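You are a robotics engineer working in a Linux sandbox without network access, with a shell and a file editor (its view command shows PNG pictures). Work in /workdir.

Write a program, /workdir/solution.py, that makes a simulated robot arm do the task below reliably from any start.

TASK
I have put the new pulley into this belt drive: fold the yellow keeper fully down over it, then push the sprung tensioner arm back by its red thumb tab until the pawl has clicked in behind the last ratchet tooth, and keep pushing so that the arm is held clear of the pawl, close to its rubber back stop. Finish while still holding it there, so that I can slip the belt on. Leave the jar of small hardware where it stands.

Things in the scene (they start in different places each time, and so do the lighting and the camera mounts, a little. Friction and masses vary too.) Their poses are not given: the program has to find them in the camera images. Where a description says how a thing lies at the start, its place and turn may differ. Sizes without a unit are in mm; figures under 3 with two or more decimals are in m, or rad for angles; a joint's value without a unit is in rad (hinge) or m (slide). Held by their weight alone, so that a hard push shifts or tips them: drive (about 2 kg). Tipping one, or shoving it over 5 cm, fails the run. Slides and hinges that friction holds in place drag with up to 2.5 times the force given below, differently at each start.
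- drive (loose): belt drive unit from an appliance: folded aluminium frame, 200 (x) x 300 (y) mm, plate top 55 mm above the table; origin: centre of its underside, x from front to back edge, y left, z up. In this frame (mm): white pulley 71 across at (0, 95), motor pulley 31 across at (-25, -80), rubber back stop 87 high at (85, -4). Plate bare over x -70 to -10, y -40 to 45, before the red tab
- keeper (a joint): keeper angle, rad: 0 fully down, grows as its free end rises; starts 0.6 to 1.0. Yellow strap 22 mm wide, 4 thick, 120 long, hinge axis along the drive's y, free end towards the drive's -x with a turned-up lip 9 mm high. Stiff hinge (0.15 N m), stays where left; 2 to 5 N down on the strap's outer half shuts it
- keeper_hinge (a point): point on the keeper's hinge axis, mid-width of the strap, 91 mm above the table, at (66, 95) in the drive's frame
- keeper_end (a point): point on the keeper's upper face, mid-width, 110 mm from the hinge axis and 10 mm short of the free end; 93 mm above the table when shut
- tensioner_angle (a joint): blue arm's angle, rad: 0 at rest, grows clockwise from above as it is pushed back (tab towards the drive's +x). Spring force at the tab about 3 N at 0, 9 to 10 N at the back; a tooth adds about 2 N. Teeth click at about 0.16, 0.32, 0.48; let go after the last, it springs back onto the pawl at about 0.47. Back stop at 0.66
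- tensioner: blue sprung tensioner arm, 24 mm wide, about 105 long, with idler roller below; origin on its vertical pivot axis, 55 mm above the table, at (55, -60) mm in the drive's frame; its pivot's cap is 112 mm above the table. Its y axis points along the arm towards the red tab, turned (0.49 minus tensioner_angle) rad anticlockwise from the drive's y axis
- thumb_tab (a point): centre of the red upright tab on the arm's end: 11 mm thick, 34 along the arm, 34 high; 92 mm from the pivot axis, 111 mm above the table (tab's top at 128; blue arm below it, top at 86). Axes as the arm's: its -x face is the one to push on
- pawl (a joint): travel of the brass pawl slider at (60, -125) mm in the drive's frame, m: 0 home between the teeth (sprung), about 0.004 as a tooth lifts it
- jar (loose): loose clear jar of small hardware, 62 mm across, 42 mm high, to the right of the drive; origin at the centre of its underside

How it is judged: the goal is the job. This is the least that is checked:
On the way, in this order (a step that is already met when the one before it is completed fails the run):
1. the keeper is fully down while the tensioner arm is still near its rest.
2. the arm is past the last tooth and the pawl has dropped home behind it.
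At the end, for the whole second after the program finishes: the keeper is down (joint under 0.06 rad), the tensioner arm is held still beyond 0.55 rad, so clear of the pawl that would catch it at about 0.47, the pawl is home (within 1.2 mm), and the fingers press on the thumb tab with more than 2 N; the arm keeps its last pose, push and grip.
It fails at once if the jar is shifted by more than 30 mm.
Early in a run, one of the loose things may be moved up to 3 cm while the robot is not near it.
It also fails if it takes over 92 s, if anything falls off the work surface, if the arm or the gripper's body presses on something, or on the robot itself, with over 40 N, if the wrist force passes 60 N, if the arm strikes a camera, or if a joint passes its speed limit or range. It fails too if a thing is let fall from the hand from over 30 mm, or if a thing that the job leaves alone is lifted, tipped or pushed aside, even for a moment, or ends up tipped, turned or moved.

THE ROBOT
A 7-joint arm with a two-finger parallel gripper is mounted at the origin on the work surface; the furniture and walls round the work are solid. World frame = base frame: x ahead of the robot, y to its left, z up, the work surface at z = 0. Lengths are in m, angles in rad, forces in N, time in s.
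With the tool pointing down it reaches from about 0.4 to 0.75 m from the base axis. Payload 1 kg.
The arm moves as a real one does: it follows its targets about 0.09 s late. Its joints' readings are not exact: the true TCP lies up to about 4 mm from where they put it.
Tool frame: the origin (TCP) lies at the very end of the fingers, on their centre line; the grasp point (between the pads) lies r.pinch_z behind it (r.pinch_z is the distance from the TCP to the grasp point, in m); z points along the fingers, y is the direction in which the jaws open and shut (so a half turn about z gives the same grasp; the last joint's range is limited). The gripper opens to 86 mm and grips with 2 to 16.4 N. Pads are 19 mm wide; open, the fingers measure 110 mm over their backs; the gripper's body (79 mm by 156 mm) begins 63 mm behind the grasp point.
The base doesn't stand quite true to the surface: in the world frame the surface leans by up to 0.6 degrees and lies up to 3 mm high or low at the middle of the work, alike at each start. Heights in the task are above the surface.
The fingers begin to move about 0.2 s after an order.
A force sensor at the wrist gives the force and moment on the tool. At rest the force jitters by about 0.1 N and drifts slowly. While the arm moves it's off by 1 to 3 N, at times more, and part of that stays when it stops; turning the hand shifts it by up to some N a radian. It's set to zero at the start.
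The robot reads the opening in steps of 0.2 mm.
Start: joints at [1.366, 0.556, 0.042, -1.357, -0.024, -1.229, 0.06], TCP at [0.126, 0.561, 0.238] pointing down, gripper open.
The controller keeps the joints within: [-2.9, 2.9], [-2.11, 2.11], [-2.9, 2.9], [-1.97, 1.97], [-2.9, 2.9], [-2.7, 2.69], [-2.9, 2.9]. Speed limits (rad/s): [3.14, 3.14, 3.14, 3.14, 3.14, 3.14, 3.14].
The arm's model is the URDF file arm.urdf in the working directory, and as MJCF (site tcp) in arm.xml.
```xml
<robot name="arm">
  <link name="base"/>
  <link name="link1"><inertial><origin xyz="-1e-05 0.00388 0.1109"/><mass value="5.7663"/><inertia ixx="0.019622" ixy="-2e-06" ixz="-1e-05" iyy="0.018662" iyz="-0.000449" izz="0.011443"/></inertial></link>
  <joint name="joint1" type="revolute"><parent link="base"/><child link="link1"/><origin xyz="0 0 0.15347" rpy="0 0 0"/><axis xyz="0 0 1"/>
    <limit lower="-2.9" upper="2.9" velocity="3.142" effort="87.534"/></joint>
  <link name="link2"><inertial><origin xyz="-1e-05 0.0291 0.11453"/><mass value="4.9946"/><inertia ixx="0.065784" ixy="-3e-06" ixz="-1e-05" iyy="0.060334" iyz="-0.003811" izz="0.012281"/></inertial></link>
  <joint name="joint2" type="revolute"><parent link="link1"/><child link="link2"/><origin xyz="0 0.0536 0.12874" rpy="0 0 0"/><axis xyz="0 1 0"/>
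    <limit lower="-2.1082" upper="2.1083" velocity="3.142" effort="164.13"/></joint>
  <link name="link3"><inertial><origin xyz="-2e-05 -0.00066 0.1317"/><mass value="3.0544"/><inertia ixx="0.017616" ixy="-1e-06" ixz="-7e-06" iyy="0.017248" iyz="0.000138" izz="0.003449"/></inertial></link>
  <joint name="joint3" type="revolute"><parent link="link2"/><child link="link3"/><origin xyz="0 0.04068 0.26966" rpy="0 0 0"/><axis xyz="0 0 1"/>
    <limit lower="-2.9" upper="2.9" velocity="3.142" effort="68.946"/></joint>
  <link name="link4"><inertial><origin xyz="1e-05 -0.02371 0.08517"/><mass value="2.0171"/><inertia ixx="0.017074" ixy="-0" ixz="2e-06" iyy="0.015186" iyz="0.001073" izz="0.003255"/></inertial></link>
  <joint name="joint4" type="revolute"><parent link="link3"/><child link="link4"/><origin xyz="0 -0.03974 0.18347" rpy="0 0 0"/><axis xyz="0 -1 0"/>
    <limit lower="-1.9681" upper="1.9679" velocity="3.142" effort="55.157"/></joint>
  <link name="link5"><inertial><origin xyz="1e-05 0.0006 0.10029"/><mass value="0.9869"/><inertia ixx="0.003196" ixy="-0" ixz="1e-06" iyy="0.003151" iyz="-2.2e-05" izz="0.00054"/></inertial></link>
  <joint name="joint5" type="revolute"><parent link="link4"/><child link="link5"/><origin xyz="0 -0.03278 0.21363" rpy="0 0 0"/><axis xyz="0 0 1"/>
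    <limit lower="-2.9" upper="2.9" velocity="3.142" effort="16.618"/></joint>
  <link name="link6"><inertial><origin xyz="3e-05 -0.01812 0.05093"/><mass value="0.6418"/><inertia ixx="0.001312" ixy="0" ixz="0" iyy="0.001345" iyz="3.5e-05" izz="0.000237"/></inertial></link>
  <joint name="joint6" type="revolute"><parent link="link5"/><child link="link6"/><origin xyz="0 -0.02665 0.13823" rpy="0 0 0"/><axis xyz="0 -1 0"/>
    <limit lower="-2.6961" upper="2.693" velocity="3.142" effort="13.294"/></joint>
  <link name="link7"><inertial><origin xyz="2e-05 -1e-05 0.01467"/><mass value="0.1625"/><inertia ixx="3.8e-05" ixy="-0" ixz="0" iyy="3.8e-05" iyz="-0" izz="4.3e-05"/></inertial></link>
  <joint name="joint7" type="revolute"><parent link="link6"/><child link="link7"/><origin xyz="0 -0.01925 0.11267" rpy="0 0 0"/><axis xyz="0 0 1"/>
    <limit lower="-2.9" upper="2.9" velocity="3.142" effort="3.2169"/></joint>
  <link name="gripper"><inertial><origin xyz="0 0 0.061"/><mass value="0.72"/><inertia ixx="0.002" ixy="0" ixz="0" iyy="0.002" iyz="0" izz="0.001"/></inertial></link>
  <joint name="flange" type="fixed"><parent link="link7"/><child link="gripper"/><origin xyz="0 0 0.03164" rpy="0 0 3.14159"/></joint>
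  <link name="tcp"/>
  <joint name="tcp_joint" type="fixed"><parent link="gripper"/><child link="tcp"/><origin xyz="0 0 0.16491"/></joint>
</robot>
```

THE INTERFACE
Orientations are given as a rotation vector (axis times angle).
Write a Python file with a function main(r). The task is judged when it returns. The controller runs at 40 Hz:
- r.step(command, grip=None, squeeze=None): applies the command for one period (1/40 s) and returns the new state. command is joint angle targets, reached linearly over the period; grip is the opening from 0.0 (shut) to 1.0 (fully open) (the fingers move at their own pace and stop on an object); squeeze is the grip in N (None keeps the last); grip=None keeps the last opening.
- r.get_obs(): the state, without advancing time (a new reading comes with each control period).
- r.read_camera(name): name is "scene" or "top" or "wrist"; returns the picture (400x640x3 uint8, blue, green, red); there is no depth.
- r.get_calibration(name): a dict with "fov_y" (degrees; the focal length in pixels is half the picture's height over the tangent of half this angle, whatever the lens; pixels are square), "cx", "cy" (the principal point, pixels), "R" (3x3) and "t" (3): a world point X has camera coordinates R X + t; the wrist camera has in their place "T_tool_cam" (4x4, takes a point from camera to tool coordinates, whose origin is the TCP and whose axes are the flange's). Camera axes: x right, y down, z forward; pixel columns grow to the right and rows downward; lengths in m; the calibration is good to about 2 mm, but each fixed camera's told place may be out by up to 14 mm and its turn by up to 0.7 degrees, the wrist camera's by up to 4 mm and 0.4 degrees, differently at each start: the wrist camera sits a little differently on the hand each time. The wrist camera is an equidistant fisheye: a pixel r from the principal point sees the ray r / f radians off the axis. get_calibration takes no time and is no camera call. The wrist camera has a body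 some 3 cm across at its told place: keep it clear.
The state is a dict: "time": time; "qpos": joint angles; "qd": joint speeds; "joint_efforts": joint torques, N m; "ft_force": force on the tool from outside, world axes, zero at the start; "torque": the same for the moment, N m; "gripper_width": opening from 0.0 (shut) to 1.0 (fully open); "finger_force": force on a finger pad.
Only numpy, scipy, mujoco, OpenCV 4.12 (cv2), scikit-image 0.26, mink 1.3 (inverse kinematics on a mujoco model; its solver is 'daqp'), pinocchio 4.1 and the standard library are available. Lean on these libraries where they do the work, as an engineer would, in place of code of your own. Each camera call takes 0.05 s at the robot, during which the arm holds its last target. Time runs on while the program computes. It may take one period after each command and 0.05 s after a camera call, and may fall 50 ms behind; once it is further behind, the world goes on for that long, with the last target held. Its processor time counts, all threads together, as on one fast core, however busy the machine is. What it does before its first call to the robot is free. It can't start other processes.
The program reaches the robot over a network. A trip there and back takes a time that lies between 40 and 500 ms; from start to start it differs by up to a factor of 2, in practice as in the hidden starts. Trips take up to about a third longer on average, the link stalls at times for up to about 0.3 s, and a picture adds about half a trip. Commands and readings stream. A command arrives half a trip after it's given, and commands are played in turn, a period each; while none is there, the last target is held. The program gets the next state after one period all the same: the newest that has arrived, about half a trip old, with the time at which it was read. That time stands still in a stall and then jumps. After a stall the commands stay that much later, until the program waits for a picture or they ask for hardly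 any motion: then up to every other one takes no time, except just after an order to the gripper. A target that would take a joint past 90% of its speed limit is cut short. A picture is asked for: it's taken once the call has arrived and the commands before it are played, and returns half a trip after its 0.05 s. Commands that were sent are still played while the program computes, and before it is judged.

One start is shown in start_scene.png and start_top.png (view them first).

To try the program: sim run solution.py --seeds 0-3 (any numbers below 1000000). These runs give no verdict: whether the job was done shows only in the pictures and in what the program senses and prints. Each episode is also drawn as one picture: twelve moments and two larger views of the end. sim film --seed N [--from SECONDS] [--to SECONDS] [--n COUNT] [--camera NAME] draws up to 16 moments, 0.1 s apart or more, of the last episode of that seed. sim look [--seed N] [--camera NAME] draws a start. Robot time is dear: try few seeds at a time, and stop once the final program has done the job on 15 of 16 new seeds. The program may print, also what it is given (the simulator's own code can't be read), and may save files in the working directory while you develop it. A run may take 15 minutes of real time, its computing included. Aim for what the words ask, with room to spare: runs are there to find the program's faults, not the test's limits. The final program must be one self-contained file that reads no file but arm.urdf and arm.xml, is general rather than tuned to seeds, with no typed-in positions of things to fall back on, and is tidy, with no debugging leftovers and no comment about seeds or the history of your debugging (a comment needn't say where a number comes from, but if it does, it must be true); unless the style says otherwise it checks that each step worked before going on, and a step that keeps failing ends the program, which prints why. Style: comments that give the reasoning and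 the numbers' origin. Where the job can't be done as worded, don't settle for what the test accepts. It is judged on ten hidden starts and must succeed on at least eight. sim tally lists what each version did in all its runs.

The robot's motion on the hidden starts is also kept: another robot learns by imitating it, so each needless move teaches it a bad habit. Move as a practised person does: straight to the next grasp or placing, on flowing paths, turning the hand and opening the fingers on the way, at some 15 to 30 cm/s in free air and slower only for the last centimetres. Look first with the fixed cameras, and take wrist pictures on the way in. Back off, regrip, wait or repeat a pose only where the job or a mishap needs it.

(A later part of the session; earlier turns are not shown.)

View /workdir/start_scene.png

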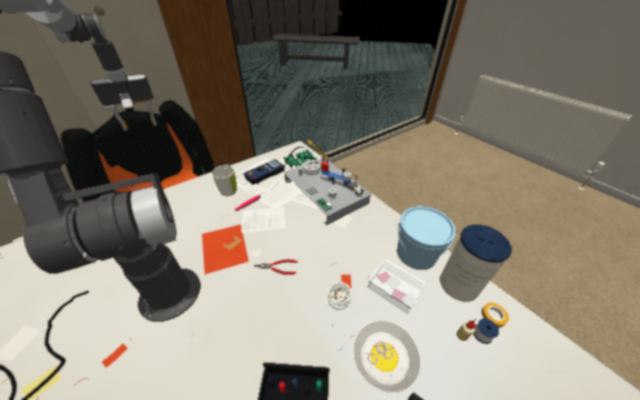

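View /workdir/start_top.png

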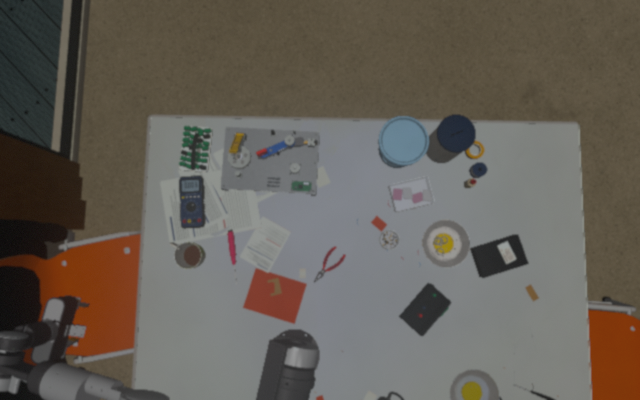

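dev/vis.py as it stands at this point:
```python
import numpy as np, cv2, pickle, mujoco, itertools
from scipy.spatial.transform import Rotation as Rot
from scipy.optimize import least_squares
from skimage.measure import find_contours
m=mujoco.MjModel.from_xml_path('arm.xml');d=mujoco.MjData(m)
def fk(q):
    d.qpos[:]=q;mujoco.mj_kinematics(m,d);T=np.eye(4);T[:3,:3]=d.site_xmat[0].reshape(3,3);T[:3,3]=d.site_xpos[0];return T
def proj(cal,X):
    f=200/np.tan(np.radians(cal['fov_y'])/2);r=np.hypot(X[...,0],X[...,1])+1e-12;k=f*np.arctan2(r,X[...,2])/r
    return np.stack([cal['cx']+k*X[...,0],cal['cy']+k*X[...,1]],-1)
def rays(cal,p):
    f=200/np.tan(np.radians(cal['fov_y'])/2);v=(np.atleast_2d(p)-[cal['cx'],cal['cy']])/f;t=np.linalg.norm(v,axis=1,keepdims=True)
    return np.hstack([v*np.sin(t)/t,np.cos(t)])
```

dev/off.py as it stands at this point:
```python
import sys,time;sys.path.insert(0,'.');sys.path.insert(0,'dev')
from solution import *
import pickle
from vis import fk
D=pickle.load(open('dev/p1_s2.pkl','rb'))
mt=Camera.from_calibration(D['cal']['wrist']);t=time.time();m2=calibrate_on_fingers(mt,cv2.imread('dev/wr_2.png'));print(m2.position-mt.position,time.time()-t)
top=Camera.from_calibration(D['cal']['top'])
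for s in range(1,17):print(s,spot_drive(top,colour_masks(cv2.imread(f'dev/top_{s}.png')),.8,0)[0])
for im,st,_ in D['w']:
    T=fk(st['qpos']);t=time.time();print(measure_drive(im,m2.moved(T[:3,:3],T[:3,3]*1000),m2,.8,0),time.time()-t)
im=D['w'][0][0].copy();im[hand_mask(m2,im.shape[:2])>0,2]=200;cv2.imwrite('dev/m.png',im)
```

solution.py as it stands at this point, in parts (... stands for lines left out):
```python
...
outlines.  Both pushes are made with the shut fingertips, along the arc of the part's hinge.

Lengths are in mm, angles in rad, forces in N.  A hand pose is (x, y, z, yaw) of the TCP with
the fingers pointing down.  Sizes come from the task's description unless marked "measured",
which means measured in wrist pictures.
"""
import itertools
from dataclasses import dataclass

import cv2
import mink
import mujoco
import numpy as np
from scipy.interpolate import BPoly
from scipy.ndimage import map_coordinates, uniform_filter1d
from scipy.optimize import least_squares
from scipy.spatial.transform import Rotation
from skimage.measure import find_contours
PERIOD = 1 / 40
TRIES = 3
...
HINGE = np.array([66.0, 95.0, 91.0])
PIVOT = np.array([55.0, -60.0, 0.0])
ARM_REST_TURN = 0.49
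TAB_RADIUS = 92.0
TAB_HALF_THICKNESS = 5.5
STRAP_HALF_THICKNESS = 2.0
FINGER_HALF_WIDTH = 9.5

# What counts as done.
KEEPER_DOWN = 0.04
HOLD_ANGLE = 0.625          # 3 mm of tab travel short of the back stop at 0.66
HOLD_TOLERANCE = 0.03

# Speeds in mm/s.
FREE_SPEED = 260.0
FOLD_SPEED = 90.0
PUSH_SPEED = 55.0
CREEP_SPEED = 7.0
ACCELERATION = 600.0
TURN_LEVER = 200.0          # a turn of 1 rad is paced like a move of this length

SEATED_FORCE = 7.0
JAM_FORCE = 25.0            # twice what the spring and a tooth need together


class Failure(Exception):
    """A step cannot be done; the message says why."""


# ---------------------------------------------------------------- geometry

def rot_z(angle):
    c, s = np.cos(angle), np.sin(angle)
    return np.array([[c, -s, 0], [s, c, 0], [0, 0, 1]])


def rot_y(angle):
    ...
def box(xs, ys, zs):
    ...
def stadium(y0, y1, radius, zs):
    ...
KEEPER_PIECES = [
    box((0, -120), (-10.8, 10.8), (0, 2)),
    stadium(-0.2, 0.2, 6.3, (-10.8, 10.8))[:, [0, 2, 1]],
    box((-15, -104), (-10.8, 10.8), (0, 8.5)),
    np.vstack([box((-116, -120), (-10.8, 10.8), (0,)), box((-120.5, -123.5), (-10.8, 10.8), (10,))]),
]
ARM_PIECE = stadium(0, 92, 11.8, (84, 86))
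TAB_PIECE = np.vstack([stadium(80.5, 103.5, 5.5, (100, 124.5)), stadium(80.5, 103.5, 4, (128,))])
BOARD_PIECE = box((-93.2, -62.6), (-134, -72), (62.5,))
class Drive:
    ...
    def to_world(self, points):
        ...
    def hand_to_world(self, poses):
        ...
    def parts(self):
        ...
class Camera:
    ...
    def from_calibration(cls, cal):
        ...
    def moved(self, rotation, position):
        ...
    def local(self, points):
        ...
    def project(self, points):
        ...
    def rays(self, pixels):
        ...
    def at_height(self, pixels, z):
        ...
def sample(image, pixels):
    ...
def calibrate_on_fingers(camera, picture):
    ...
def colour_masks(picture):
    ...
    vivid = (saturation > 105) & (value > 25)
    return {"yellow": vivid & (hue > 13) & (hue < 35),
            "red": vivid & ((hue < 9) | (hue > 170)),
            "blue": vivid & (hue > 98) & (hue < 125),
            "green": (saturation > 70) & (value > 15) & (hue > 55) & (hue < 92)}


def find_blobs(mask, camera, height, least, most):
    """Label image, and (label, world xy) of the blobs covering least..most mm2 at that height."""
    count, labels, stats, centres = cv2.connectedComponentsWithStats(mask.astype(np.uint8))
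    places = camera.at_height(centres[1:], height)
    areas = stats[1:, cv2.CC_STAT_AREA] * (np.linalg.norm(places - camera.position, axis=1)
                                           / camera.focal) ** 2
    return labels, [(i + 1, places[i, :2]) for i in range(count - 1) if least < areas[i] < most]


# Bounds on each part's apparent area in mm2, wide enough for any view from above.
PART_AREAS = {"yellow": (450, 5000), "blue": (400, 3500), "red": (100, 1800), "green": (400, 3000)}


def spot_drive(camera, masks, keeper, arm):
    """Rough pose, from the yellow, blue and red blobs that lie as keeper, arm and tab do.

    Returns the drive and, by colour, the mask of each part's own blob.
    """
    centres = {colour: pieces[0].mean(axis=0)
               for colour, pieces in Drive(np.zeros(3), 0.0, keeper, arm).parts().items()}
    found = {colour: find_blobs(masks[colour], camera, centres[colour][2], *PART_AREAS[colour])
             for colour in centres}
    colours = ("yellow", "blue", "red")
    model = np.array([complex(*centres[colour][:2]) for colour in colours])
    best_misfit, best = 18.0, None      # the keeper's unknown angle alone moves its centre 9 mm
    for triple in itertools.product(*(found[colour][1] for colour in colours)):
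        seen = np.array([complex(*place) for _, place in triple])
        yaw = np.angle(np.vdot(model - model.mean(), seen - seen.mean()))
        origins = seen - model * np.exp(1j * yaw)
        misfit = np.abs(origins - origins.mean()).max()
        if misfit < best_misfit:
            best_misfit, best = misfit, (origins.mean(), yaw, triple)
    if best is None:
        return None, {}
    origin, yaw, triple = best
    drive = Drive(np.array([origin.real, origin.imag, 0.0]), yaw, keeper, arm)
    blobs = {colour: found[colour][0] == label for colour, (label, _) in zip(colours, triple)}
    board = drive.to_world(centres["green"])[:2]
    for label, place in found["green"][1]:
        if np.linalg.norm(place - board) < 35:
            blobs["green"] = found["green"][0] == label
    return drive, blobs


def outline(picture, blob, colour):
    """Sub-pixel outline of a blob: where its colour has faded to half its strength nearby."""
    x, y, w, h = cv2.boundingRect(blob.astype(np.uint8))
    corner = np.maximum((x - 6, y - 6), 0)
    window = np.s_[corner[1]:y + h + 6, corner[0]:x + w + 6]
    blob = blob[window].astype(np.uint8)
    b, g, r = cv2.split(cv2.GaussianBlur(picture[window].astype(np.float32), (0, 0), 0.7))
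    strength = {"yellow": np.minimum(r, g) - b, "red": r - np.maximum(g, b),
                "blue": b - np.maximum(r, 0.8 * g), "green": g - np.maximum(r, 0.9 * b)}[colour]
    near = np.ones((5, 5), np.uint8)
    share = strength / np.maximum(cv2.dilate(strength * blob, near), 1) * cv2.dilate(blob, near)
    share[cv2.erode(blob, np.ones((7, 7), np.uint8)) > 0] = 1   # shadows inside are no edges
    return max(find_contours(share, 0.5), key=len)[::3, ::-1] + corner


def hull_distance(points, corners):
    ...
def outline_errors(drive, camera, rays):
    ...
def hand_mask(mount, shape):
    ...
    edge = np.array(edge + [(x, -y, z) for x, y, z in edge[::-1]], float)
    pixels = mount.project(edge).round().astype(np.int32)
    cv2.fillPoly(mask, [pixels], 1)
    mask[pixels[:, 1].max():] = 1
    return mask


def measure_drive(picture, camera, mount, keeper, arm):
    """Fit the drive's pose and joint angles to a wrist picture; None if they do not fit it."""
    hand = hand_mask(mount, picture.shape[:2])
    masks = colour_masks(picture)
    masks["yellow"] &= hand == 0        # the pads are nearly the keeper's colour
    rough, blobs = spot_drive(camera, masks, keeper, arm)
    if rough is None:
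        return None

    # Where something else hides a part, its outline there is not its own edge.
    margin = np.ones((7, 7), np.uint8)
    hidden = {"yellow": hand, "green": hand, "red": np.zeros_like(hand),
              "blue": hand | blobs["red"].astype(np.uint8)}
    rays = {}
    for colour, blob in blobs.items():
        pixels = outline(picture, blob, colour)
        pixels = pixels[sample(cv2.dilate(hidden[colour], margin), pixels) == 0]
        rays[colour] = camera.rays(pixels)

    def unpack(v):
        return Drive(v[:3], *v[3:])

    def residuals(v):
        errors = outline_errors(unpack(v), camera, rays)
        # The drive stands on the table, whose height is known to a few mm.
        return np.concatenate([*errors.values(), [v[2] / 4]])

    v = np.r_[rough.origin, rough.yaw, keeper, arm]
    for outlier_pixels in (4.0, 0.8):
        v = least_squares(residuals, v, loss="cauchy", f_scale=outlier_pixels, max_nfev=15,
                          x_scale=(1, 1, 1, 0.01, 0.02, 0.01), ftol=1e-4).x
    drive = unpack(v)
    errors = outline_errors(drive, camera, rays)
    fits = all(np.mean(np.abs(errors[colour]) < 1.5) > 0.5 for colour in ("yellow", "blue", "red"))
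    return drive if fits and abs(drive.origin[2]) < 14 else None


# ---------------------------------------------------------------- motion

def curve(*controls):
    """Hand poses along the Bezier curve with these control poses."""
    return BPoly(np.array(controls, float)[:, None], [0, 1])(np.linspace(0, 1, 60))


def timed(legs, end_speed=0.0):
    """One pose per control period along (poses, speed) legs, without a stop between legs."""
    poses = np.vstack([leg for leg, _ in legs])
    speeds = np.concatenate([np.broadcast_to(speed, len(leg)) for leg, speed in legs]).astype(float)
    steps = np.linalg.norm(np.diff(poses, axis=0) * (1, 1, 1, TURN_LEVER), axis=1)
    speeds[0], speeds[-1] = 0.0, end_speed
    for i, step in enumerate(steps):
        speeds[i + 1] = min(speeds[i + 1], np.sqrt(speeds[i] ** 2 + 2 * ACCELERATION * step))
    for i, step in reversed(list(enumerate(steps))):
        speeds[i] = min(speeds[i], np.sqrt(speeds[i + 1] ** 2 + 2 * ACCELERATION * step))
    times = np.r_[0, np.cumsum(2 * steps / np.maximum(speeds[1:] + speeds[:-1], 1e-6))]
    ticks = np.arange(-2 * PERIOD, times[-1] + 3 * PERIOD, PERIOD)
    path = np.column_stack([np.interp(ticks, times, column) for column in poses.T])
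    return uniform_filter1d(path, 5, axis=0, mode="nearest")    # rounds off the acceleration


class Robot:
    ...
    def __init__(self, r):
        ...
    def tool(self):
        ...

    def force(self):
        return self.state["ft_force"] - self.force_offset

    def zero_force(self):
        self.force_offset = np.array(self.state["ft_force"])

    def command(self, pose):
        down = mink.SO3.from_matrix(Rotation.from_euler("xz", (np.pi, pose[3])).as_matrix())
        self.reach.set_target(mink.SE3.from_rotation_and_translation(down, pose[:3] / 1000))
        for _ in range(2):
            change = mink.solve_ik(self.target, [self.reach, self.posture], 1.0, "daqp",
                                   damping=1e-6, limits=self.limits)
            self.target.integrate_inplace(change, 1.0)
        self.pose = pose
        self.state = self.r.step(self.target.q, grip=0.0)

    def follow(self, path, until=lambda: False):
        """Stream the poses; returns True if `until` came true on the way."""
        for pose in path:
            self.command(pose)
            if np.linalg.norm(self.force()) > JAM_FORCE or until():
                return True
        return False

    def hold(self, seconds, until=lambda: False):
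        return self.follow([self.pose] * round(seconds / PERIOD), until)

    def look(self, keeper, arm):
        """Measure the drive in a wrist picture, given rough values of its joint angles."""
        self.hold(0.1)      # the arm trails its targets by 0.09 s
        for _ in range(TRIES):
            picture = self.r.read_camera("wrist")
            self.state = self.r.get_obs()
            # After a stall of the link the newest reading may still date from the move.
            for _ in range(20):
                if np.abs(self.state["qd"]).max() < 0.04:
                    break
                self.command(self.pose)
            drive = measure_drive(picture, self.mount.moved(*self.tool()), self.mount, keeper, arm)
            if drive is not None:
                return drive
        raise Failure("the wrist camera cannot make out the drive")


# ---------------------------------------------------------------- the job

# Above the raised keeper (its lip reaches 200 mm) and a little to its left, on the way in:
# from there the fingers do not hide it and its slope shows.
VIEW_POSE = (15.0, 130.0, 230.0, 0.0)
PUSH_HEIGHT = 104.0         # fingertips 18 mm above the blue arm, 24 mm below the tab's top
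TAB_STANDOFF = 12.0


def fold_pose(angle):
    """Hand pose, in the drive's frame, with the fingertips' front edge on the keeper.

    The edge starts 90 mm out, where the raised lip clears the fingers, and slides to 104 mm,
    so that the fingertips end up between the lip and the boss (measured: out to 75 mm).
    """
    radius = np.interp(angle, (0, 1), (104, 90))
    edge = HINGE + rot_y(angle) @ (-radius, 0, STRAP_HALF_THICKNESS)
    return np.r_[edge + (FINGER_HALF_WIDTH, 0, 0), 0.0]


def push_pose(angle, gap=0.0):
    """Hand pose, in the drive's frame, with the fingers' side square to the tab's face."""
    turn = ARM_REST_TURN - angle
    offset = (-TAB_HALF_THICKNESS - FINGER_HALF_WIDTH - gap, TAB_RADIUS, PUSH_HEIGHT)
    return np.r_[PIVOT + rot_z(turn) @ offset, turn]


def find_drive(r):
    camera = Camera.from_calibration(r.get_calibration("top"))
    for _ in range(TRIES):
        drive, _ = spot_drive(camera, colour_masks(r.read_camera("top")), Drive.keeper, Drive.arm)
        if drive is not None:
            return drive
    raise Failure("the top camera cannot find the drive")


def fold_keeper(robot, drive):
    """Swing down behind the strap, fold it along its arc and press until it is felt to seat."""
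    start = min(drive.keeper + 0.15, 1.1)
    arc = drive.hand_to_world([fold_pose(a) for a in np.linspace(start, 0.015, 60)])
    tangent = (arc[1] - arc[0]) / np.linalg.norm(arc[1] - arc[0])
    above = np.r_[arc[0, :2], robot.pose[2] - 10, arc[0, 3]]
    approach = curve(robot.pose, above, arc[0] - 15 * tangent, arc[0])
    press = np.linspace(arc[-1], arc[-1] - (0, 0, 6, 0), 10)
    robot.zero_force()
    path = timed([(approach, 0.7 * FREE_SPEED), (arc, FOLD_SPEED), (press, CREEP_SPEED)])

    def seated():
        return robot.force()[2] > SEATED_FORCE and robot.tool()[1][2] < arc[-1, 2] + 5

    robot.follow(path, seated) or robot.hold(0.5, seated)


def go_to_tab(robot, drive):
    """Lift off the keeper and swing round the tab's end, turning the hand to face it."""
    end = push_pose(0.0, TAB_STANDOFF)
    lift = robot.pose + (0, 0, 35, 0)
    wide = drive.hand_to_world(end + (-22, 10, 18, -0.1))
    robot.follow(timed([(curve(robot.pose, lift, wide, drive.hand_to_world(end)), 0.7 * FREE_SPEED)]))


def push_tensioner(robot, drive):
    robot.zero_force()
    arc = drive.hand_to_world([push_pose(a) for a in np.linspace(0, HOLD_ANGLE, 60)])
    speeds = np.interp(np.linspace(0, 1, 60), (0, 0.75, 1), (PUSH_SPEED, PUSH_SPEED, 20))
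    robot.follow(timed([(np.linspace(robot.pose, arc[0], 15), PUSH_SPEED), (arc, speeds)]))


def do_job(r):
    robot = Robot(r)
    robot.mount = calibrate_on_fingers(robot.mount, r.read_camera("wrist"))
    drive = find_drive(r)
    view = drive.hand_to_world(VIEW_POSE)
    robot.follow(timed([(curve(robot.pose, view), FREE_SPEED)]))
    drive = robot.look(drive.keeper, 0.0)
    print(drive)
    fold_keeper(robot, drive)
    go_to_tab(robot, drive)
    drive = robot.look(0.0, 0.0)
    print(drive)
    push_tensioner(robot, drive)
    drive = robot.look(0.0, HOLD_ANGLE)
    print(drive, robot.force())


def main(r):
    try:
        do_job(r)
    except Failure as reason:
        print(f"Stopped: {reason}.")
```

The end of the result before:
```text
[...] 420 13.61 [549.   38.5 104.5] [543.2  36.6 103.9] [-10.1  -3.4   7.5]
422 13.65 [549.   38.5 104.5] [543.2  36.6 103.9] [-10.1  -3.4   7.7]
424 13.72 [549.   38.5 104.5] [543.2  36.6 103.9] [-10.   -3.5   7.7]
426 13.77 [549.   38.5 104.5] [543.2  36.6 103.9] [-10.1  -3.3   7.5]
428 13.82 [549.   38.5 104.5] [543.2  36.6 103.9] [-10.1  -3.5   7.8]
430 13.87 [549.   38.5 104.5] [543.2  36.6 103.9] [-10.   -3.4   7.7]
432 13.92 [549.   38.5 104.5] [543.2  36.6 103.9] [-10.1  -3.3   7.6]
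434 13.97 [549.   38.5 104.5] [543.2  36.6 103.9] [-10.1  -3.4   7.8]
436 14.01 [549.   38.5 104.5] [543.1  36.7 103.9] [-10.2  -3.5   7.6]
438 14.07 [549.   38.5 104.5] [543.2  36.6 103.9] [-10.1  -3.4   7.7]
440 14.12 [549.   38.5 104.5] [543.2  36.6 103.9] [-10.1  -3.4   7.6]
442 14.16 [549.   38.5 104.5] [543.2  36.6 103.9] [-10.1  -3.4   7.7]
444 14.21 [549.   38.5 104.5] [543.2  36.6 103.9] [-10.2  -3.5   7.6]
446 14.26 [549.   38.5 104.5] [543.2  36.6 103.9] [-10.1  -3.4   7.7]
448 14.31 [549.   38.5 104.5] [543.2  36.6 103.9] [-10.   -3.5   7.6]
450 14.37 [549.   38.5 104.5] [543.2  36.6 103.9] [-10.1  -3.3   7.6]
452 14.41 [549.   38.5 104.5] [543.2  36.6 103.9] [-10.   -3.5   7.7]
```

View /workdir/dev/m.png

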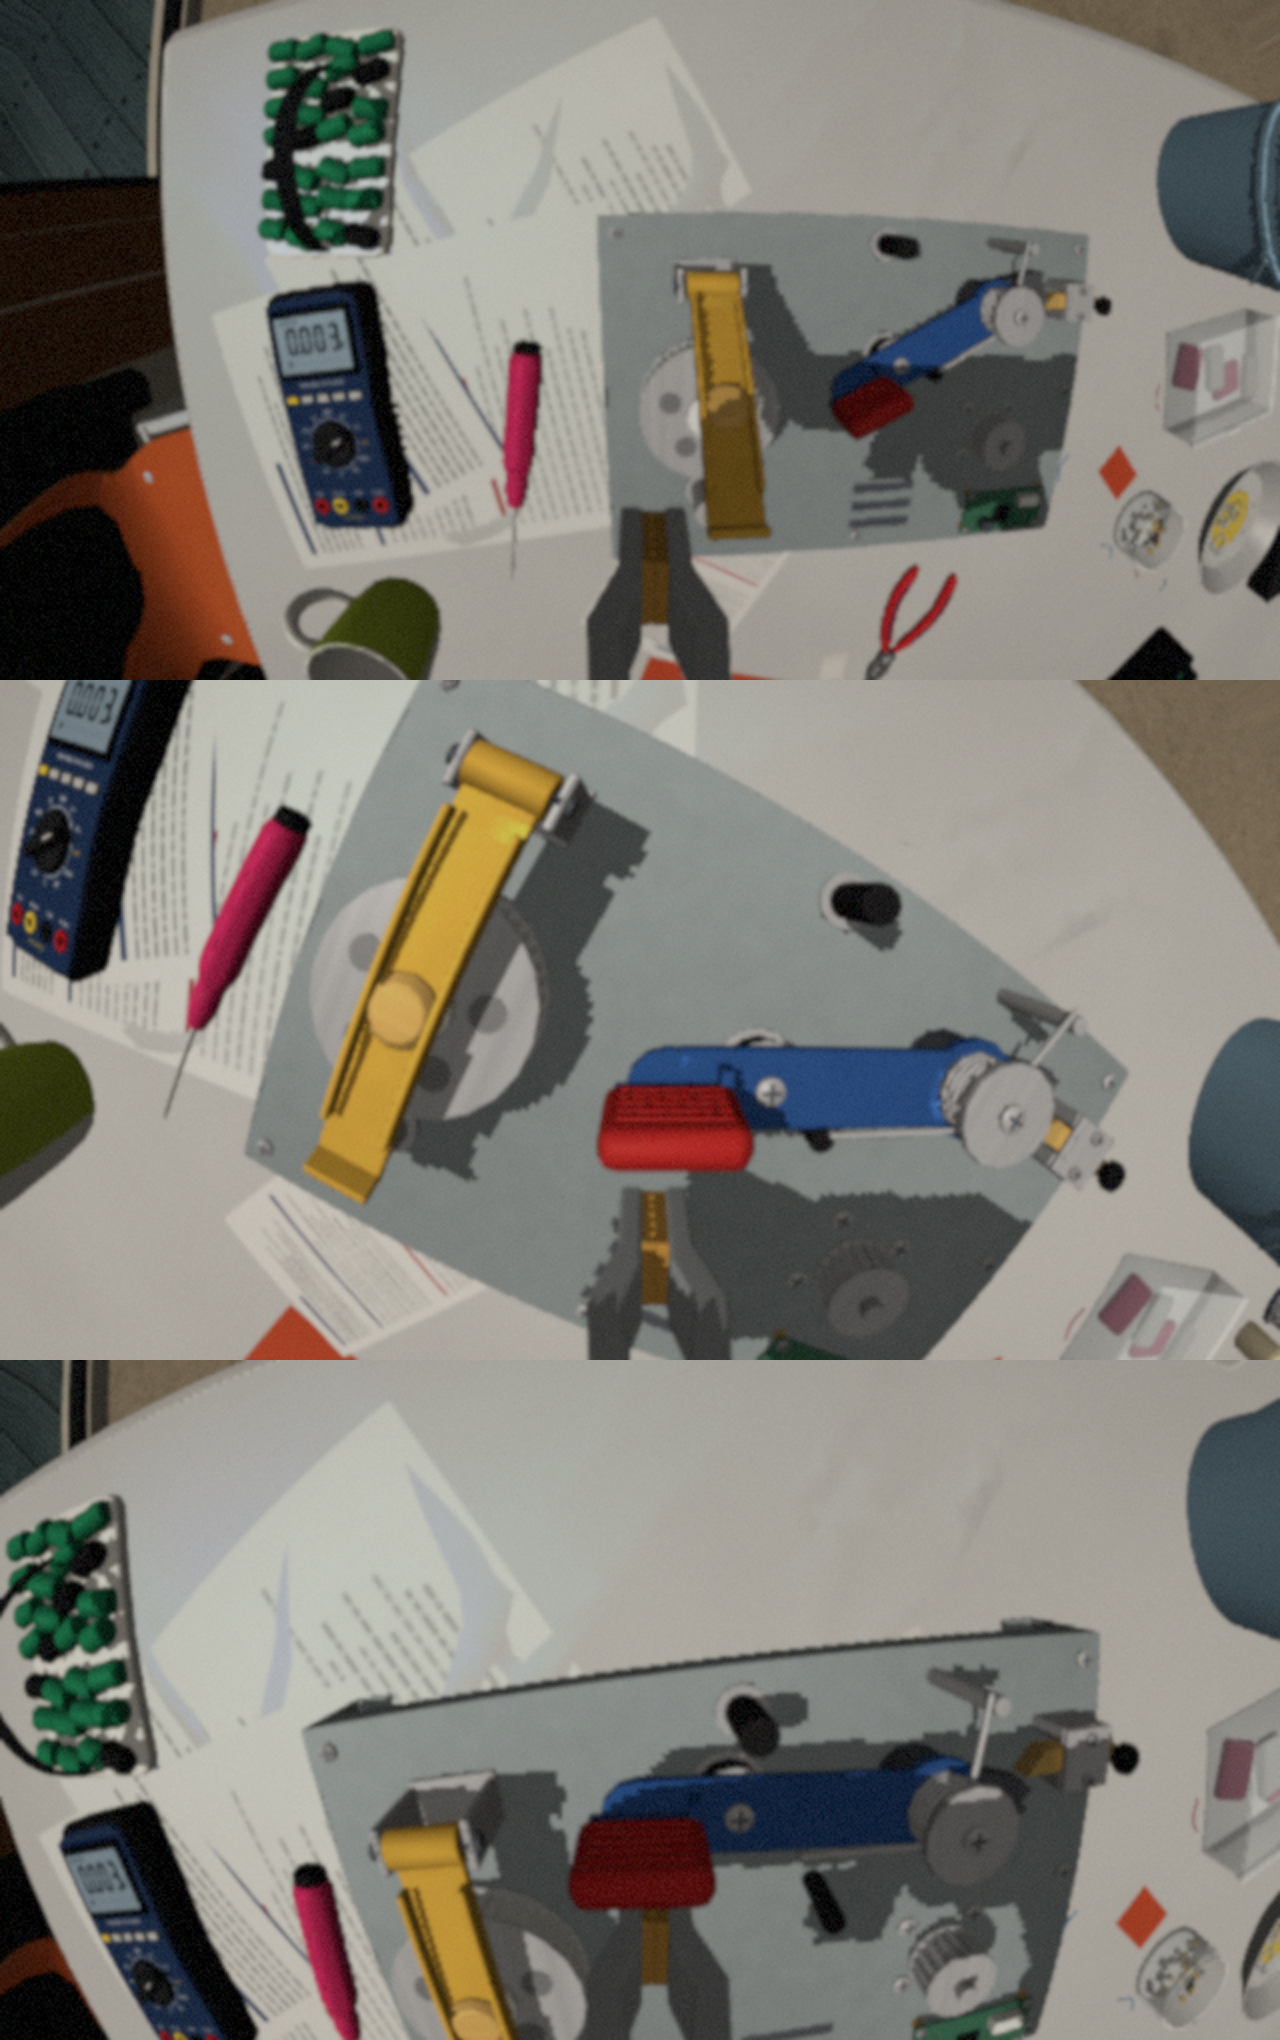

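```bash
cd /workdir; python3 - <<'E'
import sys;sys.path.insert(0,'dev')
from vis import *
np.set_printoptions(suppress=True,precision=3,linewidth=190)
D=pickle.load(open('dev/r2.pkl','rb'))
for i in list(range(218,280,2))+[420]:
    q,s=D['log'][i];print(i,q,s['qpos'],s['joint_efforts'][[1,3,5]].round(1))
E
sim film --seed 2 --from 6.4 --to 8.0 --n 12 --camera wrist
```

```text
218 [ 0.261  0.565 -0.    -1.862  0.    -0.715  0.24 ] [ 0.261  0.559 -0.001 -1.859  0.001 -0.726  0.24 ] [-12.3   1.1   0.4]
220 [ 0.261  0.565  0.    -1.862 -0.    -0.715  0.24 ] [ 0.261  0.559 -0.001 -1.859  0.001 -0.726  0.24 ] [-11.6   0.8   0.6]
222 [ 0.261  0.564  0.    -1.861 -0.    -0.717  0.24 ] [ 0.261  0.559 -0.001 -1.859  0.001 -0.726  0.24 ] [-11.    1.2   0.7]
224 [ 0.26   0.561  0.    -1.86  -0.    -0.72   0.239] [ 0.261  0.559 -0.001 -1.859  0.001 -0.725  0.24 ] [-10.2   1.    0.8]
226 [ 0.259  0.556  0.    -1.858 -0.    -0.727  0.235] [ 0.262  0.559 -0.001 -1.859  0.001 -0.725  0.24 ] [-9.7  0.9  1. ]
228 [ 0.256  0.549  0.    -1.856 -0.    -0.736  0.224] [ 0.261  0.559 -0.001 -1.859  0.001 -0.725  0.24 ] [-9.   0.8  1. ]
230 [ 0.25   0.541  0.    -1.855 -0.    -0.746  0.204] [ 0.262  0.559 -0.001 -1.859  0.001 -0.725  0.24 ] [-8.5  0.6  1.2]
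232 [ 0.241  0.533  0.    -1.854 -0.    -0.755  0.173] [ 0.262  0.559 -0.001 -1.859  0.001 -0.725  0.24 ] [-8.   0.5  1.3]
234 [ 0.23   0.525  0.    -1.855 -0.    -0.762  0.134] [ 0.262  0.559 -0.001 -1.859  0.001 -0.725  0.24 ] [-8.1  0.4  1.3]
236 [ 0.218  0.52   0.    -1.855 -0.    -0.767  0.09 ] [ 0.262  0.559 -0.001 -1.859  0.001 -0.725  0.24 ] [-13.5   1.1   0.8]
238 [ 0.205  0.516  0.    -1.856 -0.    -0.77   0.045] [ 0.262  0.559 -0.001 -1.859  0.001 -0.725  0.24 ] [-22.8   2.   -0.3]
240 [ 0.192  0.513  0.    -1.857 -0.    -0.772 -0.001] [ 0.262  0.559 -0.001 -1.859  0.001 -0.726  0.24 ] [-32.1   3.2  -0.6]
242 [ 0.179  0.511  0.    -1.858 -0.    -0.773 -0.047] [ 0.261  0.559 -0.001 -1.859  0.001 -0.726  0.236] [-36.    4.5  -1.5]
244 [ 0.166  0.511  0.    -1.858 -0.    -0.773 -0.094] [ 0.259  0.555  0.001 -1.863  0.002 -0.741  0.218] [-42.    5.9  -0.7]
246 [ 0.152  0.511  0.    -1.858 -0.    -0.773 -0.14 ] [ 0.254  0.549  0.001 -1.864  0.003 -0.753  0.196] [-38.8   6.2  -0.1]
248 [ 0.139  0.513  0.    -1.857 -0.    -0.772 -0.187] [ 0.247  0.541  0.    -1.86   0.002 -0.754  0.17 ] [-36.3   6.2  -1.3]
250 [ 0.126  0.516  0.    -1.855 -0.    -0.771 -0.234] [ 0.239  0.536  0.    -1.862  0.003 -0.761  0.14 ] [-34.6   5.7  -0.9]
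252 [ 0.114  0.52   0.    -1.853 -0.    -0.769 -0.28 ] [ 0.232  0.532  0.001 -1.864  0.003 -0.767  0.114] [-35.1   5.2  -0.3]
254 [ 0.102  0.526  0.    -1.849 -0.    -0.767 -0.323] [ 0.215  0.526  0.    -1.861  0.002 -0.769  0.056] [-35.    4.3  -1. ]
256 [ 0.093  0.532  0.    -1.845 -0.    -0.765 -0.361] [ 0.202  0.522 -0.    -1.862  0.002 -0.772  0.011] [-33.2   3.8  -0.8]
258 [ 0.086  0.539  0.    -1.84  -0.    -0.763 -0.39 ] [ 0.187  0.52   0.    -1.863  0.003 -0.775 -0.043] [-34.7   4.2  -0.6]
260 [ 0.081  0.545  0.    -1.835 -0.    -0.762 -0.411] [ 0.178  0.52   0.    -1.863  0.003 -0.774 -0.074] [-34.9   3.9  -0.7]
262 [ 0.078  0.55   0.    -1.831 -0.    -0.761 -0.424] [ 0.16   0.52   0.    -1.863  0.002 -0.775 -0.136] [-29.4   4.7  -0.5]
264 [ 0.077  0.553  0.    -1.829 -0.    -0.76  -0.431] [ 0.151  0.52   0.    -1.863  0.003 -0.775 -0.167] [-24.4   5.5  -0.3]
266 [ 0.076  0.554  0.    -1.827 -0.    -0.76  -0.434] [ 0.136  0.52   0.    -1.863  0.002 -0.774 -0.221] [-12.3   7.6   0.4]
268 [ 0.076  0.555  0.    -1.827 -0.    -0.76  -0.435] [ 0.126  0.52  -0.    -1.862  0.002 -0.774 -0.259] [-10.    9.8   0.8]
270 [ 0.076  0.555  0.    -1.827 -0.    -0.76  -0.435] [ 0.112  0.525 -0.    -1.862  0.002 -0.773 -0.309] [-10.9  10.6   0.8]
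272 [ 0.076  0.555  0.    -1.827 -0.    -0.76  -0.435] [ 0.101  0.531 -0.    -1.858  0.002 -0.771 -0.347] [-14.2  10.5   0.7]
274 [ 0.076  0.555  0.    -1.827 -0.    -0.76  -0.435] [ 0.077  0.555  0.    -1.828  0.002 -0.76  -0.434] [-19.9   9.9   0.6]
276 [ 0.076  0.555  0.    -1.825 -0.    -0.761 -0.434] [ 0.076  0.555  0.    -1.828  0.002 -0.76  -0.434] [-20.2   9.9   0.7]
278 [ 0.077  0.557  0.    -1.821 -0.    -0.763 -0.434] [ 0.076  0.555  0.    -1.828  0.001 -0.76  -0.434] [-20.5   9.9   0.7]
420 [ 0.114  0.665 -0.    -1.601  0.    -0.876  0.227] [ 0.114  0.664 -0.001 -1.605 -0.002 -0.888  0.227] [-17.5  13.2   1.6]
picture: /workdir/pics/part_0_2.png
```

```bash
cd /workdir; python3 - <<'E'
import sys;sys.path.insert(0,'dev');sys.path.insert(0,'.')
from solution import *
import solution,pickle
from vis import fk
D=pickle.load(open('dev/r2.pkl','rb'));P=[p for p in D['pics'] if p[0]=='wrist']
mt=calibrate_on_fingers(Camera.from_calibration(D['cal']['wrist']),P[0][1])
for p in P[3:]:
    T=fk(p[2]['qpos']);cam=mt.moved(T[:3,:3],T[:3,3]*1000);M=colour_masks(p[1]);M['yellow']&=hand_mask(mt,(400,640))==0
    print(spot_drive(cam,M,0,.625)[0],measure_drive(p[1],cam,mt,0,.625))
    for c,z in dict(yellow=92,blue=85,red=115).items():print(c,find_blobs(M[c],cam,z,*PART_AREAS[c])[1])
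print({c:v[0].mean(0) for c,v in Drive(np.array([495,5,0]),.023,0,.6).parts().items()})
cv2.imwrite('dev/m.png',cv2.resize(cv2.convertScaleAbs(P[3][1][130:260,450:600],alpha=2),None,fx=7,fy=7,interpolation=cv2.INTER_CUBIC))
E
```

View /workdir/dev/m.png

```text
Drive(origin=array([497.15713493,  16.73319951,   0.        ]), yaw=np.float64(-0.19195507353895572), keeper=0, arm=0.625) None
yellow [(4, array([526.97536031, 101.30788138]))]
blue [(1, array([557.47171175,  -4.95263289])), (2, array([516.69969207, 248.62521184]))]
red [(1, array([559.11249096,  37.98025006])), (3, array([537.02807439, 131.76334503])), (4, array([ 509.9615746, -129.7707748])), (5, array([522.59963319, 312.15090303])), (12, array([423.38507875, 314.86814401]))]
Drive(origin=array([497.17824417,  16.71554843,   0.        ]), yaw=np.float64(-0.191682073793037), keeper=0, arm=0.625) Drive(origin=array([4.94797485e+02, 4.99741841e+00, 2.02174264e-01]), yaw=np.float64(0.02331870444459514), keeper=np.float64(-0.009266759468830193), arm=np.float64(0.5974989708260303))
yellow [(3, array([526.97082521, 101.30194748]))]
blue [(1, array([557.49315907,  -4.96908242])), (2, array([516.8263201 , 248.17106449]))]
red [(1, array([559.13633977,  37.9920081 ])), (2, array([537.07706406, 131.7278959 ])), (3, array([ 510.077296  , -129.80090811])), (4, array([521.39612507, 308.33997221])), (13, array([425.66935004, 312.91583097]))]
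{'yellow': array([498.81360571, 100.11286144,  92.        ]), 'blue': array([555.36228486,  -7.89321945,  85.        ]), 'red': array([559.35923825,  37.93280333, 117.5       ]), 'green': array([419.48939478, -99.76429974,  62.5       ])}
```

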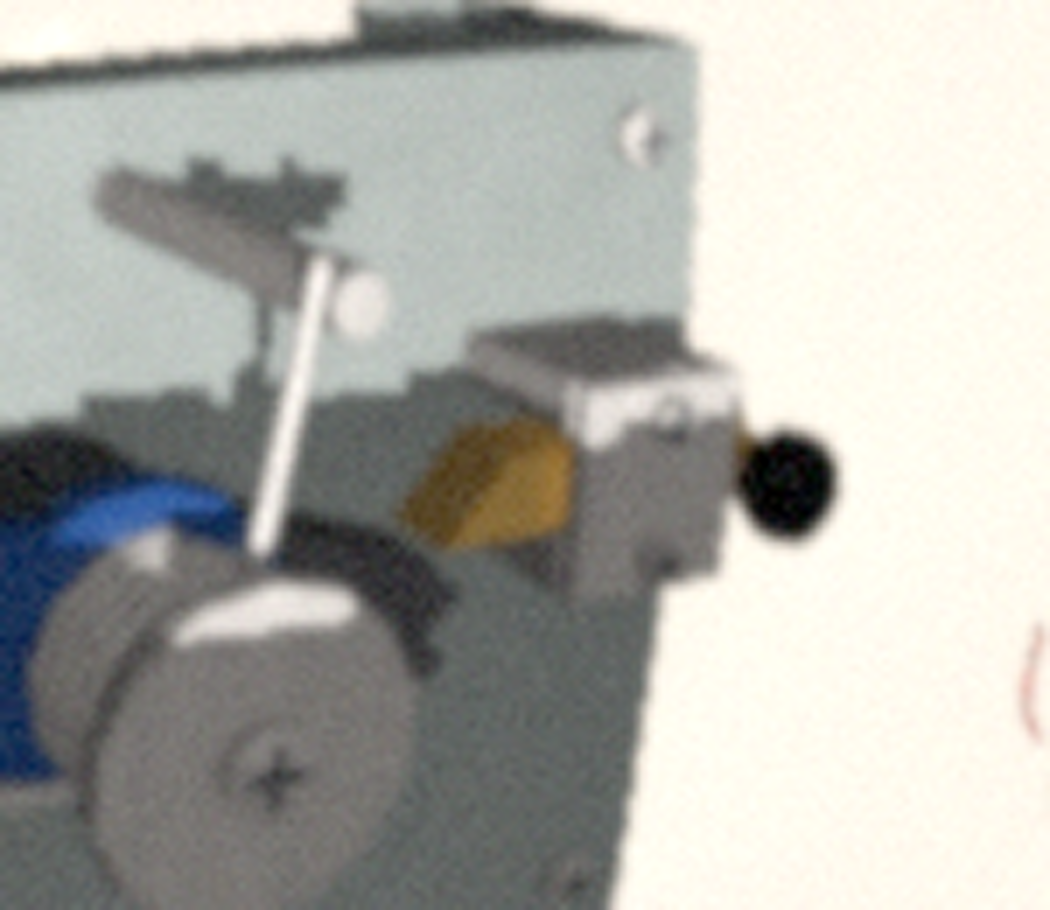

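```bash
cd /workdir; python3 - <<'E'
s=open('solution.py').read()
def between(a,b,new):
    global s
    i=s.index(a);j=s.index(b,i) if b else len(s);s=s[:i]+new+s[j:]
s=s.replace("from dataclasses import dataclass","from dataclasses import dataclass, replace")
between("# What counts as done.","class Failure",'''# What counts as done.
KEEPER_DOWN = 0.035         # allows for the error of the angle seen in a picture
HOLD_ANGLE = 0.62           # 4 mm of tab travel short of the back stop at 0.66
HOLD_TOLERANCE = 0.03
HOLD_FORCE = 4.0            # the spring gives 9 to 10 N there; the sensor may be 3 N out
PAWL_HOME = 2.0             # half of what a tooth lifts it

# Speeds in mm/s.
FREE_SPEED = 270.0
NEAR_SPEED = 180.0
FOLD_SPEED = 100.0
PUSH_SPEED = 75.0
EASE_SPEED = 25.0
CREEP_SPEED = 4.0           # force is reported some 0.4 s after the command that caused it
ACCELERATION = 600.0
TURN_LEVER = 100.0          # a turn of 1 rad is paced like a move of this length

SEATED_FORCE = 5.5          # the keeper's hinge drags with up to 3.75 N at the fingertips
JAM_FORCE = 25.0            # twice what the spring and a tooth need together


''')
between("def find_blobs","def outline(",'''def find_blobs(mask, camera, height, least, most):
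    """World places, as x + iy, of the blobs that cover least..most mm2 at that height."""
    _, _, stats, centres = cv2.connectedComponentsWithStats(mask.astype(np.uint8))
    places = camera.at_height(centres[1:], height)
    pixel_size = np.linalg.norm(places - camera.position, axis=1) / camera.focal
    areas = stats[1:, cv2.CC_STAT_AREA] * pixel_size ** 2
    return (places[:, 0] + 1j * places[:, 1])[(least < areas) & (areas < most)]


def spot_drive(camera, masks):
    """Rough pose, from the three blobs that lie as the raised keeper, the arm and the tab do."""
    areas = {"yellow": (450, 5000), "blue": (400, 3500), "red": (100, 1800)}  # any view from above
    parts = Drive(np.zeros(3), 0.0).parts()
    centres = np.array([parts[colour][0].mean(axis=0) for colour in areas])
    model = centres[:, 0] + 1j * centres[:, 1]
    found = [find_blobs(masks[colour], camera, z, *areas[colour])
             for colour, z in zip(areas, centres[:, 2])]
    best_misfit, best = 18.0, None      # the keeper's unknown angle alone moves its centre 9 mm
    for seen in map(np.array, itertools.product(*found)):
        yaw = np.angle(np.vdot(model - model.mean(), seen - seen.mean()))
        origins = seen - model * np.exp(1j * yaw)
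        origin = origins.mean()
        misfit = np.abs(origins - origin).max()
        if misfit < best_misfit:
            best_misfit, best = misfit, Drive(np.array([origin.real, origin.imag, 0.0]), yaw)
    return best


def blob_at(mask, camera, pieces):
    """The blob that most overlaps where these pieces should appear; None if there is none."""
    expected = np.zeros(mask.shape, np.uint8)
    for piece in pieces:
        cv2.fillConvexPoly(expected, cv2.convexHull(camera.project(piece).astype(np.int32)), 1)
    count, labels = cv2.connectedComponents(mask.astype(np.uint8))
    overlaps = np.bincount(labels[cv2.dilate(expected, np.ones((9, 9), np.uint8)) > 0], minlength=count)
    overlaps[0] = 0
    return (labels == overlaps.argmax()).astype(np.uint8) if overlaps.max() > 40 else None


''')
s=s.replace("cv2.boundingRect(blob.astype(np.uint8))","cv2.boundingRect(blob)").replace("blob = blob[window].astype(np.uint8)","blob = blob[window]")
s=s.replace("return max(find_contours(share, 0.5), key=len)[::3, ::-1] + corner","return max(find_contours(share, 0.5), key=len, default=np.empty((0, 2)))[:, ::-1] + corner")
between("def measure_drive","# ---------------------------------------------------------------- motion",'''def measure_drive(picture, camera, hand, guess):
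    """Fit the drive's pose and joint angles to a wrist picture; None if they do not fit it.

    Without a guess the drive is searched for, as it lies at the start.
    """
    masks = colour_masks(picture)
    masks["yellow"] &= hand == 0        # the pads are nearly the keeper's colour
    guess = guess or spot_drive(camera, masks)
    if guess is None:
        return None
    blobs = {colour: blob_at(masks[colour], camera, pieces)
             for colour, pieces in guess.parts().items()}
    needed = ("yellow", "blue", "red")  # the green board helps, but is often behind the hand
    if any(blobs[colour] is None for colour in needed):
        return None

    # Where something else hides a part, its outline there is not its own edge.
    hidden = {"yellow": hand, "green": hand, "blue": hand | blobs["red"], "red": 0 * hand}
    rays = {}
    for colour, blob in blobs.items():
        if blob is not None:
            pixels = outline(picture, blob, colour)[::3]
            clear = sample(cv2.dilate(hidden[colour], np.ones((7, 7), np.uint8)), pixels) == 0
            if clear.sum() >= 10:
                rays[colour] = camera.rays(pixels[clear])
    if any(colour not in rays for colour in needed):
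        return None

    def residuals(v, stiffness):
        errors = outline_errors(Drive(v[:3], *v[3:]), camera, rays)
        return np.concatenate([*errors.values(), stiffness * (v - start)])

    # The height and the joint angles are first tied to the guess, so that the fit cannot run
    # off while the outlines are still far apart.  Then they are let go.
    v = start = np.r_[guess.origin, guess.yaw, guess.keeper, guess.arm]
    for outlier_pixels, tie in ((12.0, 3.0), (3.0, 0.5), (0.8, 0.15)):
        v = least_squares(residuals, v, args=(tie * np.array([0, 0, 1, 0, 10, 30]),),
                          loss="cauchy", f_scale=outlier_pixels, ftol=1e-4, max_nfev=15,
                          x_scale=(1, 1, 1, 0.01, 0.02, 0.01)).x
    drive = Drive(v[:3], *v[3:])
    errors = outline_errors(drive, camera, rays)
    fits = all(np.mean(np.abs(errors[colour]) < 1.5) > 0.5 for colour in needed)
    return drive if fits and abs(drive.origin[2]) < 14 else None


def pawl_lift(picture, camera, drive):
    """How far the pawl is lifted, from how much of its brass nose shows; None if none does."""
    nose = drive.to_world(PAWL_NOSE)
    blob = blob_at(colour_masks(picture)["yellow"], camera, [nose])
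    pixels = [] if blob is None else outline(picture, blob, "yellow")
    if len(pixels) == 0:
        return None
    along = camera.at_height(pixels, nose[:, 2].max()) @ rot_z(drive.yaw)[:, 1]
    return PAWL_SHOWING - np.ptp(along)


''')
s=s.replace("(62.5,))\n","""(62.5,))
# The pawl's nose outside its housing, and its apparent length at home from the holding pose
# (both measured).
PAWL_NOSE = box((54, 65), (-115, -101), (70, 77))
PAWL_SHOWING = 18.0
""")
s=s.replace("def timed(legs, end_speed=0.0):","def timed(legs):").replace("speeds[0], speeds[-1] = 0.0, end_speed","speeds[[0, -1]] = 0.0")
between("    def follow(self",None,'''    def follow(self, path, until=lambda: False):
        """Stream the poses; returns True if it stopped because `until` came true."""
        for pose in path:
            self.command(pose)
            if until():
                return True
        return False

    def hold(self, seconds, until=lambda: False):
        return self.follow([self.pose] * round(seconds / PERIOD), until)

    def look(self, guess=None):
        """Measure the drive in a wrist picture.  Returns it, the picture and the camera."""
        self.hold(0.1)      # the arm trails its targets by 0.09 s
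        for _ in range(TRIES):
            picture = self.r.read_camera("wrist")
            self.state = self.r.get_obs()
            if not self.is_still():     # after a stall the newest reading may date from the move
                self.hold(0.5, self.is_still)
            camera = self.mount.moved(*self.tool())
            drive = measure_drive(picture, camera, hand_mask(self.mount, picture.shape[:2]), guess)
            if drive is not None:
                return drive, picture, camera
        raise Failure("the wrist camera cannot make out the drive")


# ---------------------------------------------------------------- the job

# Above the raised keeper (its lip reaches 200 mm) and a little to its left, on the way in:
# from there the fingers do not hide it and its slope shows.
VIEW_POSE = (15.0, 135.0, 230.0, 0.0)
PUSH_HEIGHT = 110.0         # the pads meet the upper half of the tab
TAB_STANDOFF = 12.0
SPRING_GIVE = 0.03          # rad by which the tensioner falls short as the robot yields (measured)


def fold_pose(angle):
    """Hand pose, in the drive's frame, with the fingertips' front edge on the keeper.

    The edge starts 90 mm out, where the raised lip clears the fingers, and slides to 101 mm,
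    so that the fingertips end up between the lip and the boss (measured: out to 75 mm).
    """
    radius = np.interp(angle, (0, 1), (101, 90))
    edge = HINGE + rot_y(angle) @ (-radius, 0, STRAP_HALF_THICKNESS)
    return np.r_[edge + (FINGER_HALF_WIDTH, 0, 0), 0.0]


def push_pose(angle, gap=0.0):
    """Hand pose, in the drive's frame, with the fingers' side square to the tab's face."""
    turn = ARM_REST_TURN - angle
    offset = (-TAB_HALF_THICKNESS - FINGER_HALF_WIDTH - gap, TAB_RADIUS, PUSH_HEIGHT)
    return np.r_[PIVOT + rot_z(turn) @ offset, turn]


def push_arc(drive, start, end):
    return drive.hand_to_world([push_pose(angle) for angle in np.linspace(start, end, 60)])


def find_drive(r):
    camera = Camera.from_calibration(r.get_calibration("top"))
    for _ in range(TRIES):
        drive = spot_drive(camera, colour_masks(r.read_camera("top")))
        if drive is not None:
            return drive
    raise Failure("the top camera cannot find the drive")


def view_keeper(robot, drive):
    """Go to the viewing pose and measure the drive afresh: it may have been moved."""
    view = drive.hand_to_world(VIEW_POSE)
    risen = np.r_[robot.pose[:2], max(robot.pose[2], view[2]), robot.pose[3]]
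    robot.follow(timed([(curve(robot.pose, risen, risen, view), FREE_SPEED)]))
    return robot.look()[0]


def fold_keeper(robot, drive):
    """Swing down behind the strap and fold it along its arc; True if it is felt to seat."""
    start = np.clip(drive.keeper + 0.15, 0.3, 1.1)
    angles = np.linspace(start, 0.01, 60)
    arc = drive.hand_to_world([fold_pose(angle) for angle in angles])
    tangent = (arc[1] - arc[0]) / np.linalg.norm(arc[1] - arc[0])
    above = np.r_[arc[0, :2], robot.pose[2] - 10, arc[0, 3]]
    approach = curve(robot.pose, above, arc[0] - 15 * tangent, arc[0])
    press = np.linspace(arc[-1], arc[-1] - (0, 0, 7, 0), 20)
    path = timed([(approach, NEAR_SPEED),
                  (arc, np.interp(angles, (0, 0.2), (EASE_SPEED, FOLD_SPEED))),
                  (press, CREEP_SPEED)])

    def seated():
        return robot.force()[2] > SEATED_FORCE and robot.tool()[1][2] < arc[-1, 2] + 4

    def stop():
        return seated() or robot.is_jammed()

    robot.zero_force()
    if not robot.follow(path, stop):
        robot.hold(0.5, stop)
    return seated()


def go_to_tab(robot, drive):
    """Lift clear of the keeper's ribs and swing round the tab's end, turning to face it."""
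    end = push_pose(0.0, TAB_STANDOFF)
    lifted = robot.pose + (0, 0, 28, 0)
    wide = drive.hand_to_world(end + (-20, 10, 10, -0.1))
    path = curve(robot.pose, lifted, lifted, wide, drive.hand_to_world(end))
    speeds = np.interp(path[:, 2] - robot.pose[2], (4, 12), (1.5 * EASE_SPEED, NEAR_SPEED))
    robot.follow(timed([(path, speeds)]))


def shut_keeper(robot, drive):
    """Fold the keeper; returns the drive as seen from before the tab, with the keeper down."""
    for _ in range(TRIES):
        drive = view_keeper(robot, drive)
        if fold_keeper(robot, drive):
            go_to_tab(robot, drive)
            drive = robot.look(replace(drive, keeper=0.0))[0]
            if drive.keeper < KEEPER_DOWN:
                return drive
    raise Failure("the keeper will not go fully down")


def push_tensioner(robot, drive):
    """Push the arm over the teeth to the holding angle, and check by sight and by force."""
    aim = HOLD_ANGLE + SPRING_GIVE
    arc = push_arc(drive, 0.0, aim)
    path = timed([(np.linspace(robot.pose, arc[0], 15), PUSH_SPEED),
                  (arc, np.interp(np.linspace(0, 1, len(arc)), (0.7, 1), (PUSH_SPEED, EASE_SPEED)))])
    robot.zero_force()
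    for _ in range(TRIES + 1):
        if robot.follow(path, robot.is_jammed):
            raise Failure("the tensioner arm is jammed")
        seen, picture, camera = robot.look(replace(drive, arm=HOLD_ANGLE))
        short = HOLD_ANGLE - seen.arm
        if abs(short) < HOLD_TOLERANCE:
            break
        if abs(short) > 0.15:
            raise Failure("the tensioner arm has not followed the fingers")
        path = timed([(push_arc(drive, aim, aim + short), EASE_SPEED)])
        aim += short
    else:
        raise Failure(f"the tensioner arm stays at {seen.arm:.2f} rad")

    push = -robot.force() @ robot.tool()[0][:, 0]
    if push < HOLD_FORCE:
        raise Failure(f"the fingers press on the tab with only {push:.1f} N")
    lift = pawl_lift(picture, camera, seen)
    if lift is None or lift > PAWL_HOME:
        raise Failure("the pawl is not seen to be home")
    print(f"Keeper down, pawl home, tensioner held at {seen.arm:.2f} rad with {push:.0f} N.")


def main(r):
    robot = Robot(r)
    robot.mount = calibrate_on_fingers(robot.mount, r.read_camera("wrist"))
    try:
        push_tensioner(robot, shut_keeper(robot, find_drive(r)))
    except Failure as reason:
        print(f"Stopped: {reason}.")
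''')
s=s.replace('''    def command(self, pose):''','''    def is_jammed(self):
        return np.linalg.norm(self.force()) > JAM_FORCE

    def is_still(self):
        return np.abs(self.state["qd"]).max() < 0.04

    def command(self, pose):''')
open('solution.py','w').write(s)
w=open('dev/wrap.py').read()
w+='''
_md=measure_drive
def measure_drive(*a):
    d=_md(*a);print('fit',None if d is None else np.r_[d.origin,d.yaw,d.keeper,d.arm].round(3).tolist());return d
_pl=pawl_lift
def pawl_lift(*a):
    d=_pl(*a);print('pawl',d);return d
'''
open('dev/wrap.py','w').write(w)
E
cat > dev/off.py <<'E'
import sys,time;sys.path.insert(0,'dev');sys.path.insert(0,'.')
from solution import *
import pickle
from vis import fk
np.set_printoptions(suppress=True,precision=3,linewidth=190)
rng=np.random.default_rng(0)
vec=lambda d:None if d is None else np.r_[d.origin,d.yaw,d.keeper,d.arm]
for sd in sys.argv[1:]:
  D=pickle.load(open(f'dev/r{sd}.pkl','rb'));P=[p for p in D['pics'] if p[0]=='wrist']
  mt=calibrate_on_fingers(Camera.from_calibration(D['cal']['wrist']),P[0][1]);hand=hand_mask(mt,(400,640));g=None
  for i,p in enumerate(P[1:]):
    T=fk(p[2]['qpos']);cam=mt.moved(T[:3,:3],T[:3,3]*1000)
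    t=time.time();d=measure_drive(p[1],cam,hand,g);t=time.time()-t
    if d is None:print(sd,i,None);continue
    e=outline_errors
    R=[measure_drive(p[1],cam,hand,Drive(d.origin+rng.uniform(-1,1,3)*(8,8,3),d.yaw+rng.uniform(-.1,.1),d.keeper+rng.uniform(-.2,.2),d.arm+rng.uniform(-.08,.08))) for k in range(6)]
    print(sd,i,vec(d),round(t,3),'none',sum(r is None for r in R),np.abs([vec(r)-vec(d) for r in R if r]).max(0),'pawl',pawl_lift(p[1],cam,d) if i>1 else '')
    g=replace(d,keeper=0,arm=0 if i==0 else .62)
E
python3 dev/off.py 2
```

```text
2 0 [493.723   4.212  -0.951   0.021   0.832  -0.   ] 0.115 none 0 [0.013 0.009 0.045 0.    0.    0.   ] pawl 
2 1 [497.237   4.12    0.518   0.022  -0.017  -0.003] 0.066 none 0 [0.001 0.    0.006 0.    0.    0.   ] pawl 
2 2 [494.705   5.028   0.12    0.023  -0.009   0.598] 0.076 none 0 [0.004 0.001 0.008 0.    0.    0.   ] pawl -4.314320807008954
2 3 [494.797   4.997   0.203   0.023  -0.009   0.598] 0.062 none 0 [0.003 0.001 0.005 0.    0.    0.   ] pawl -3.9202980698735246
```

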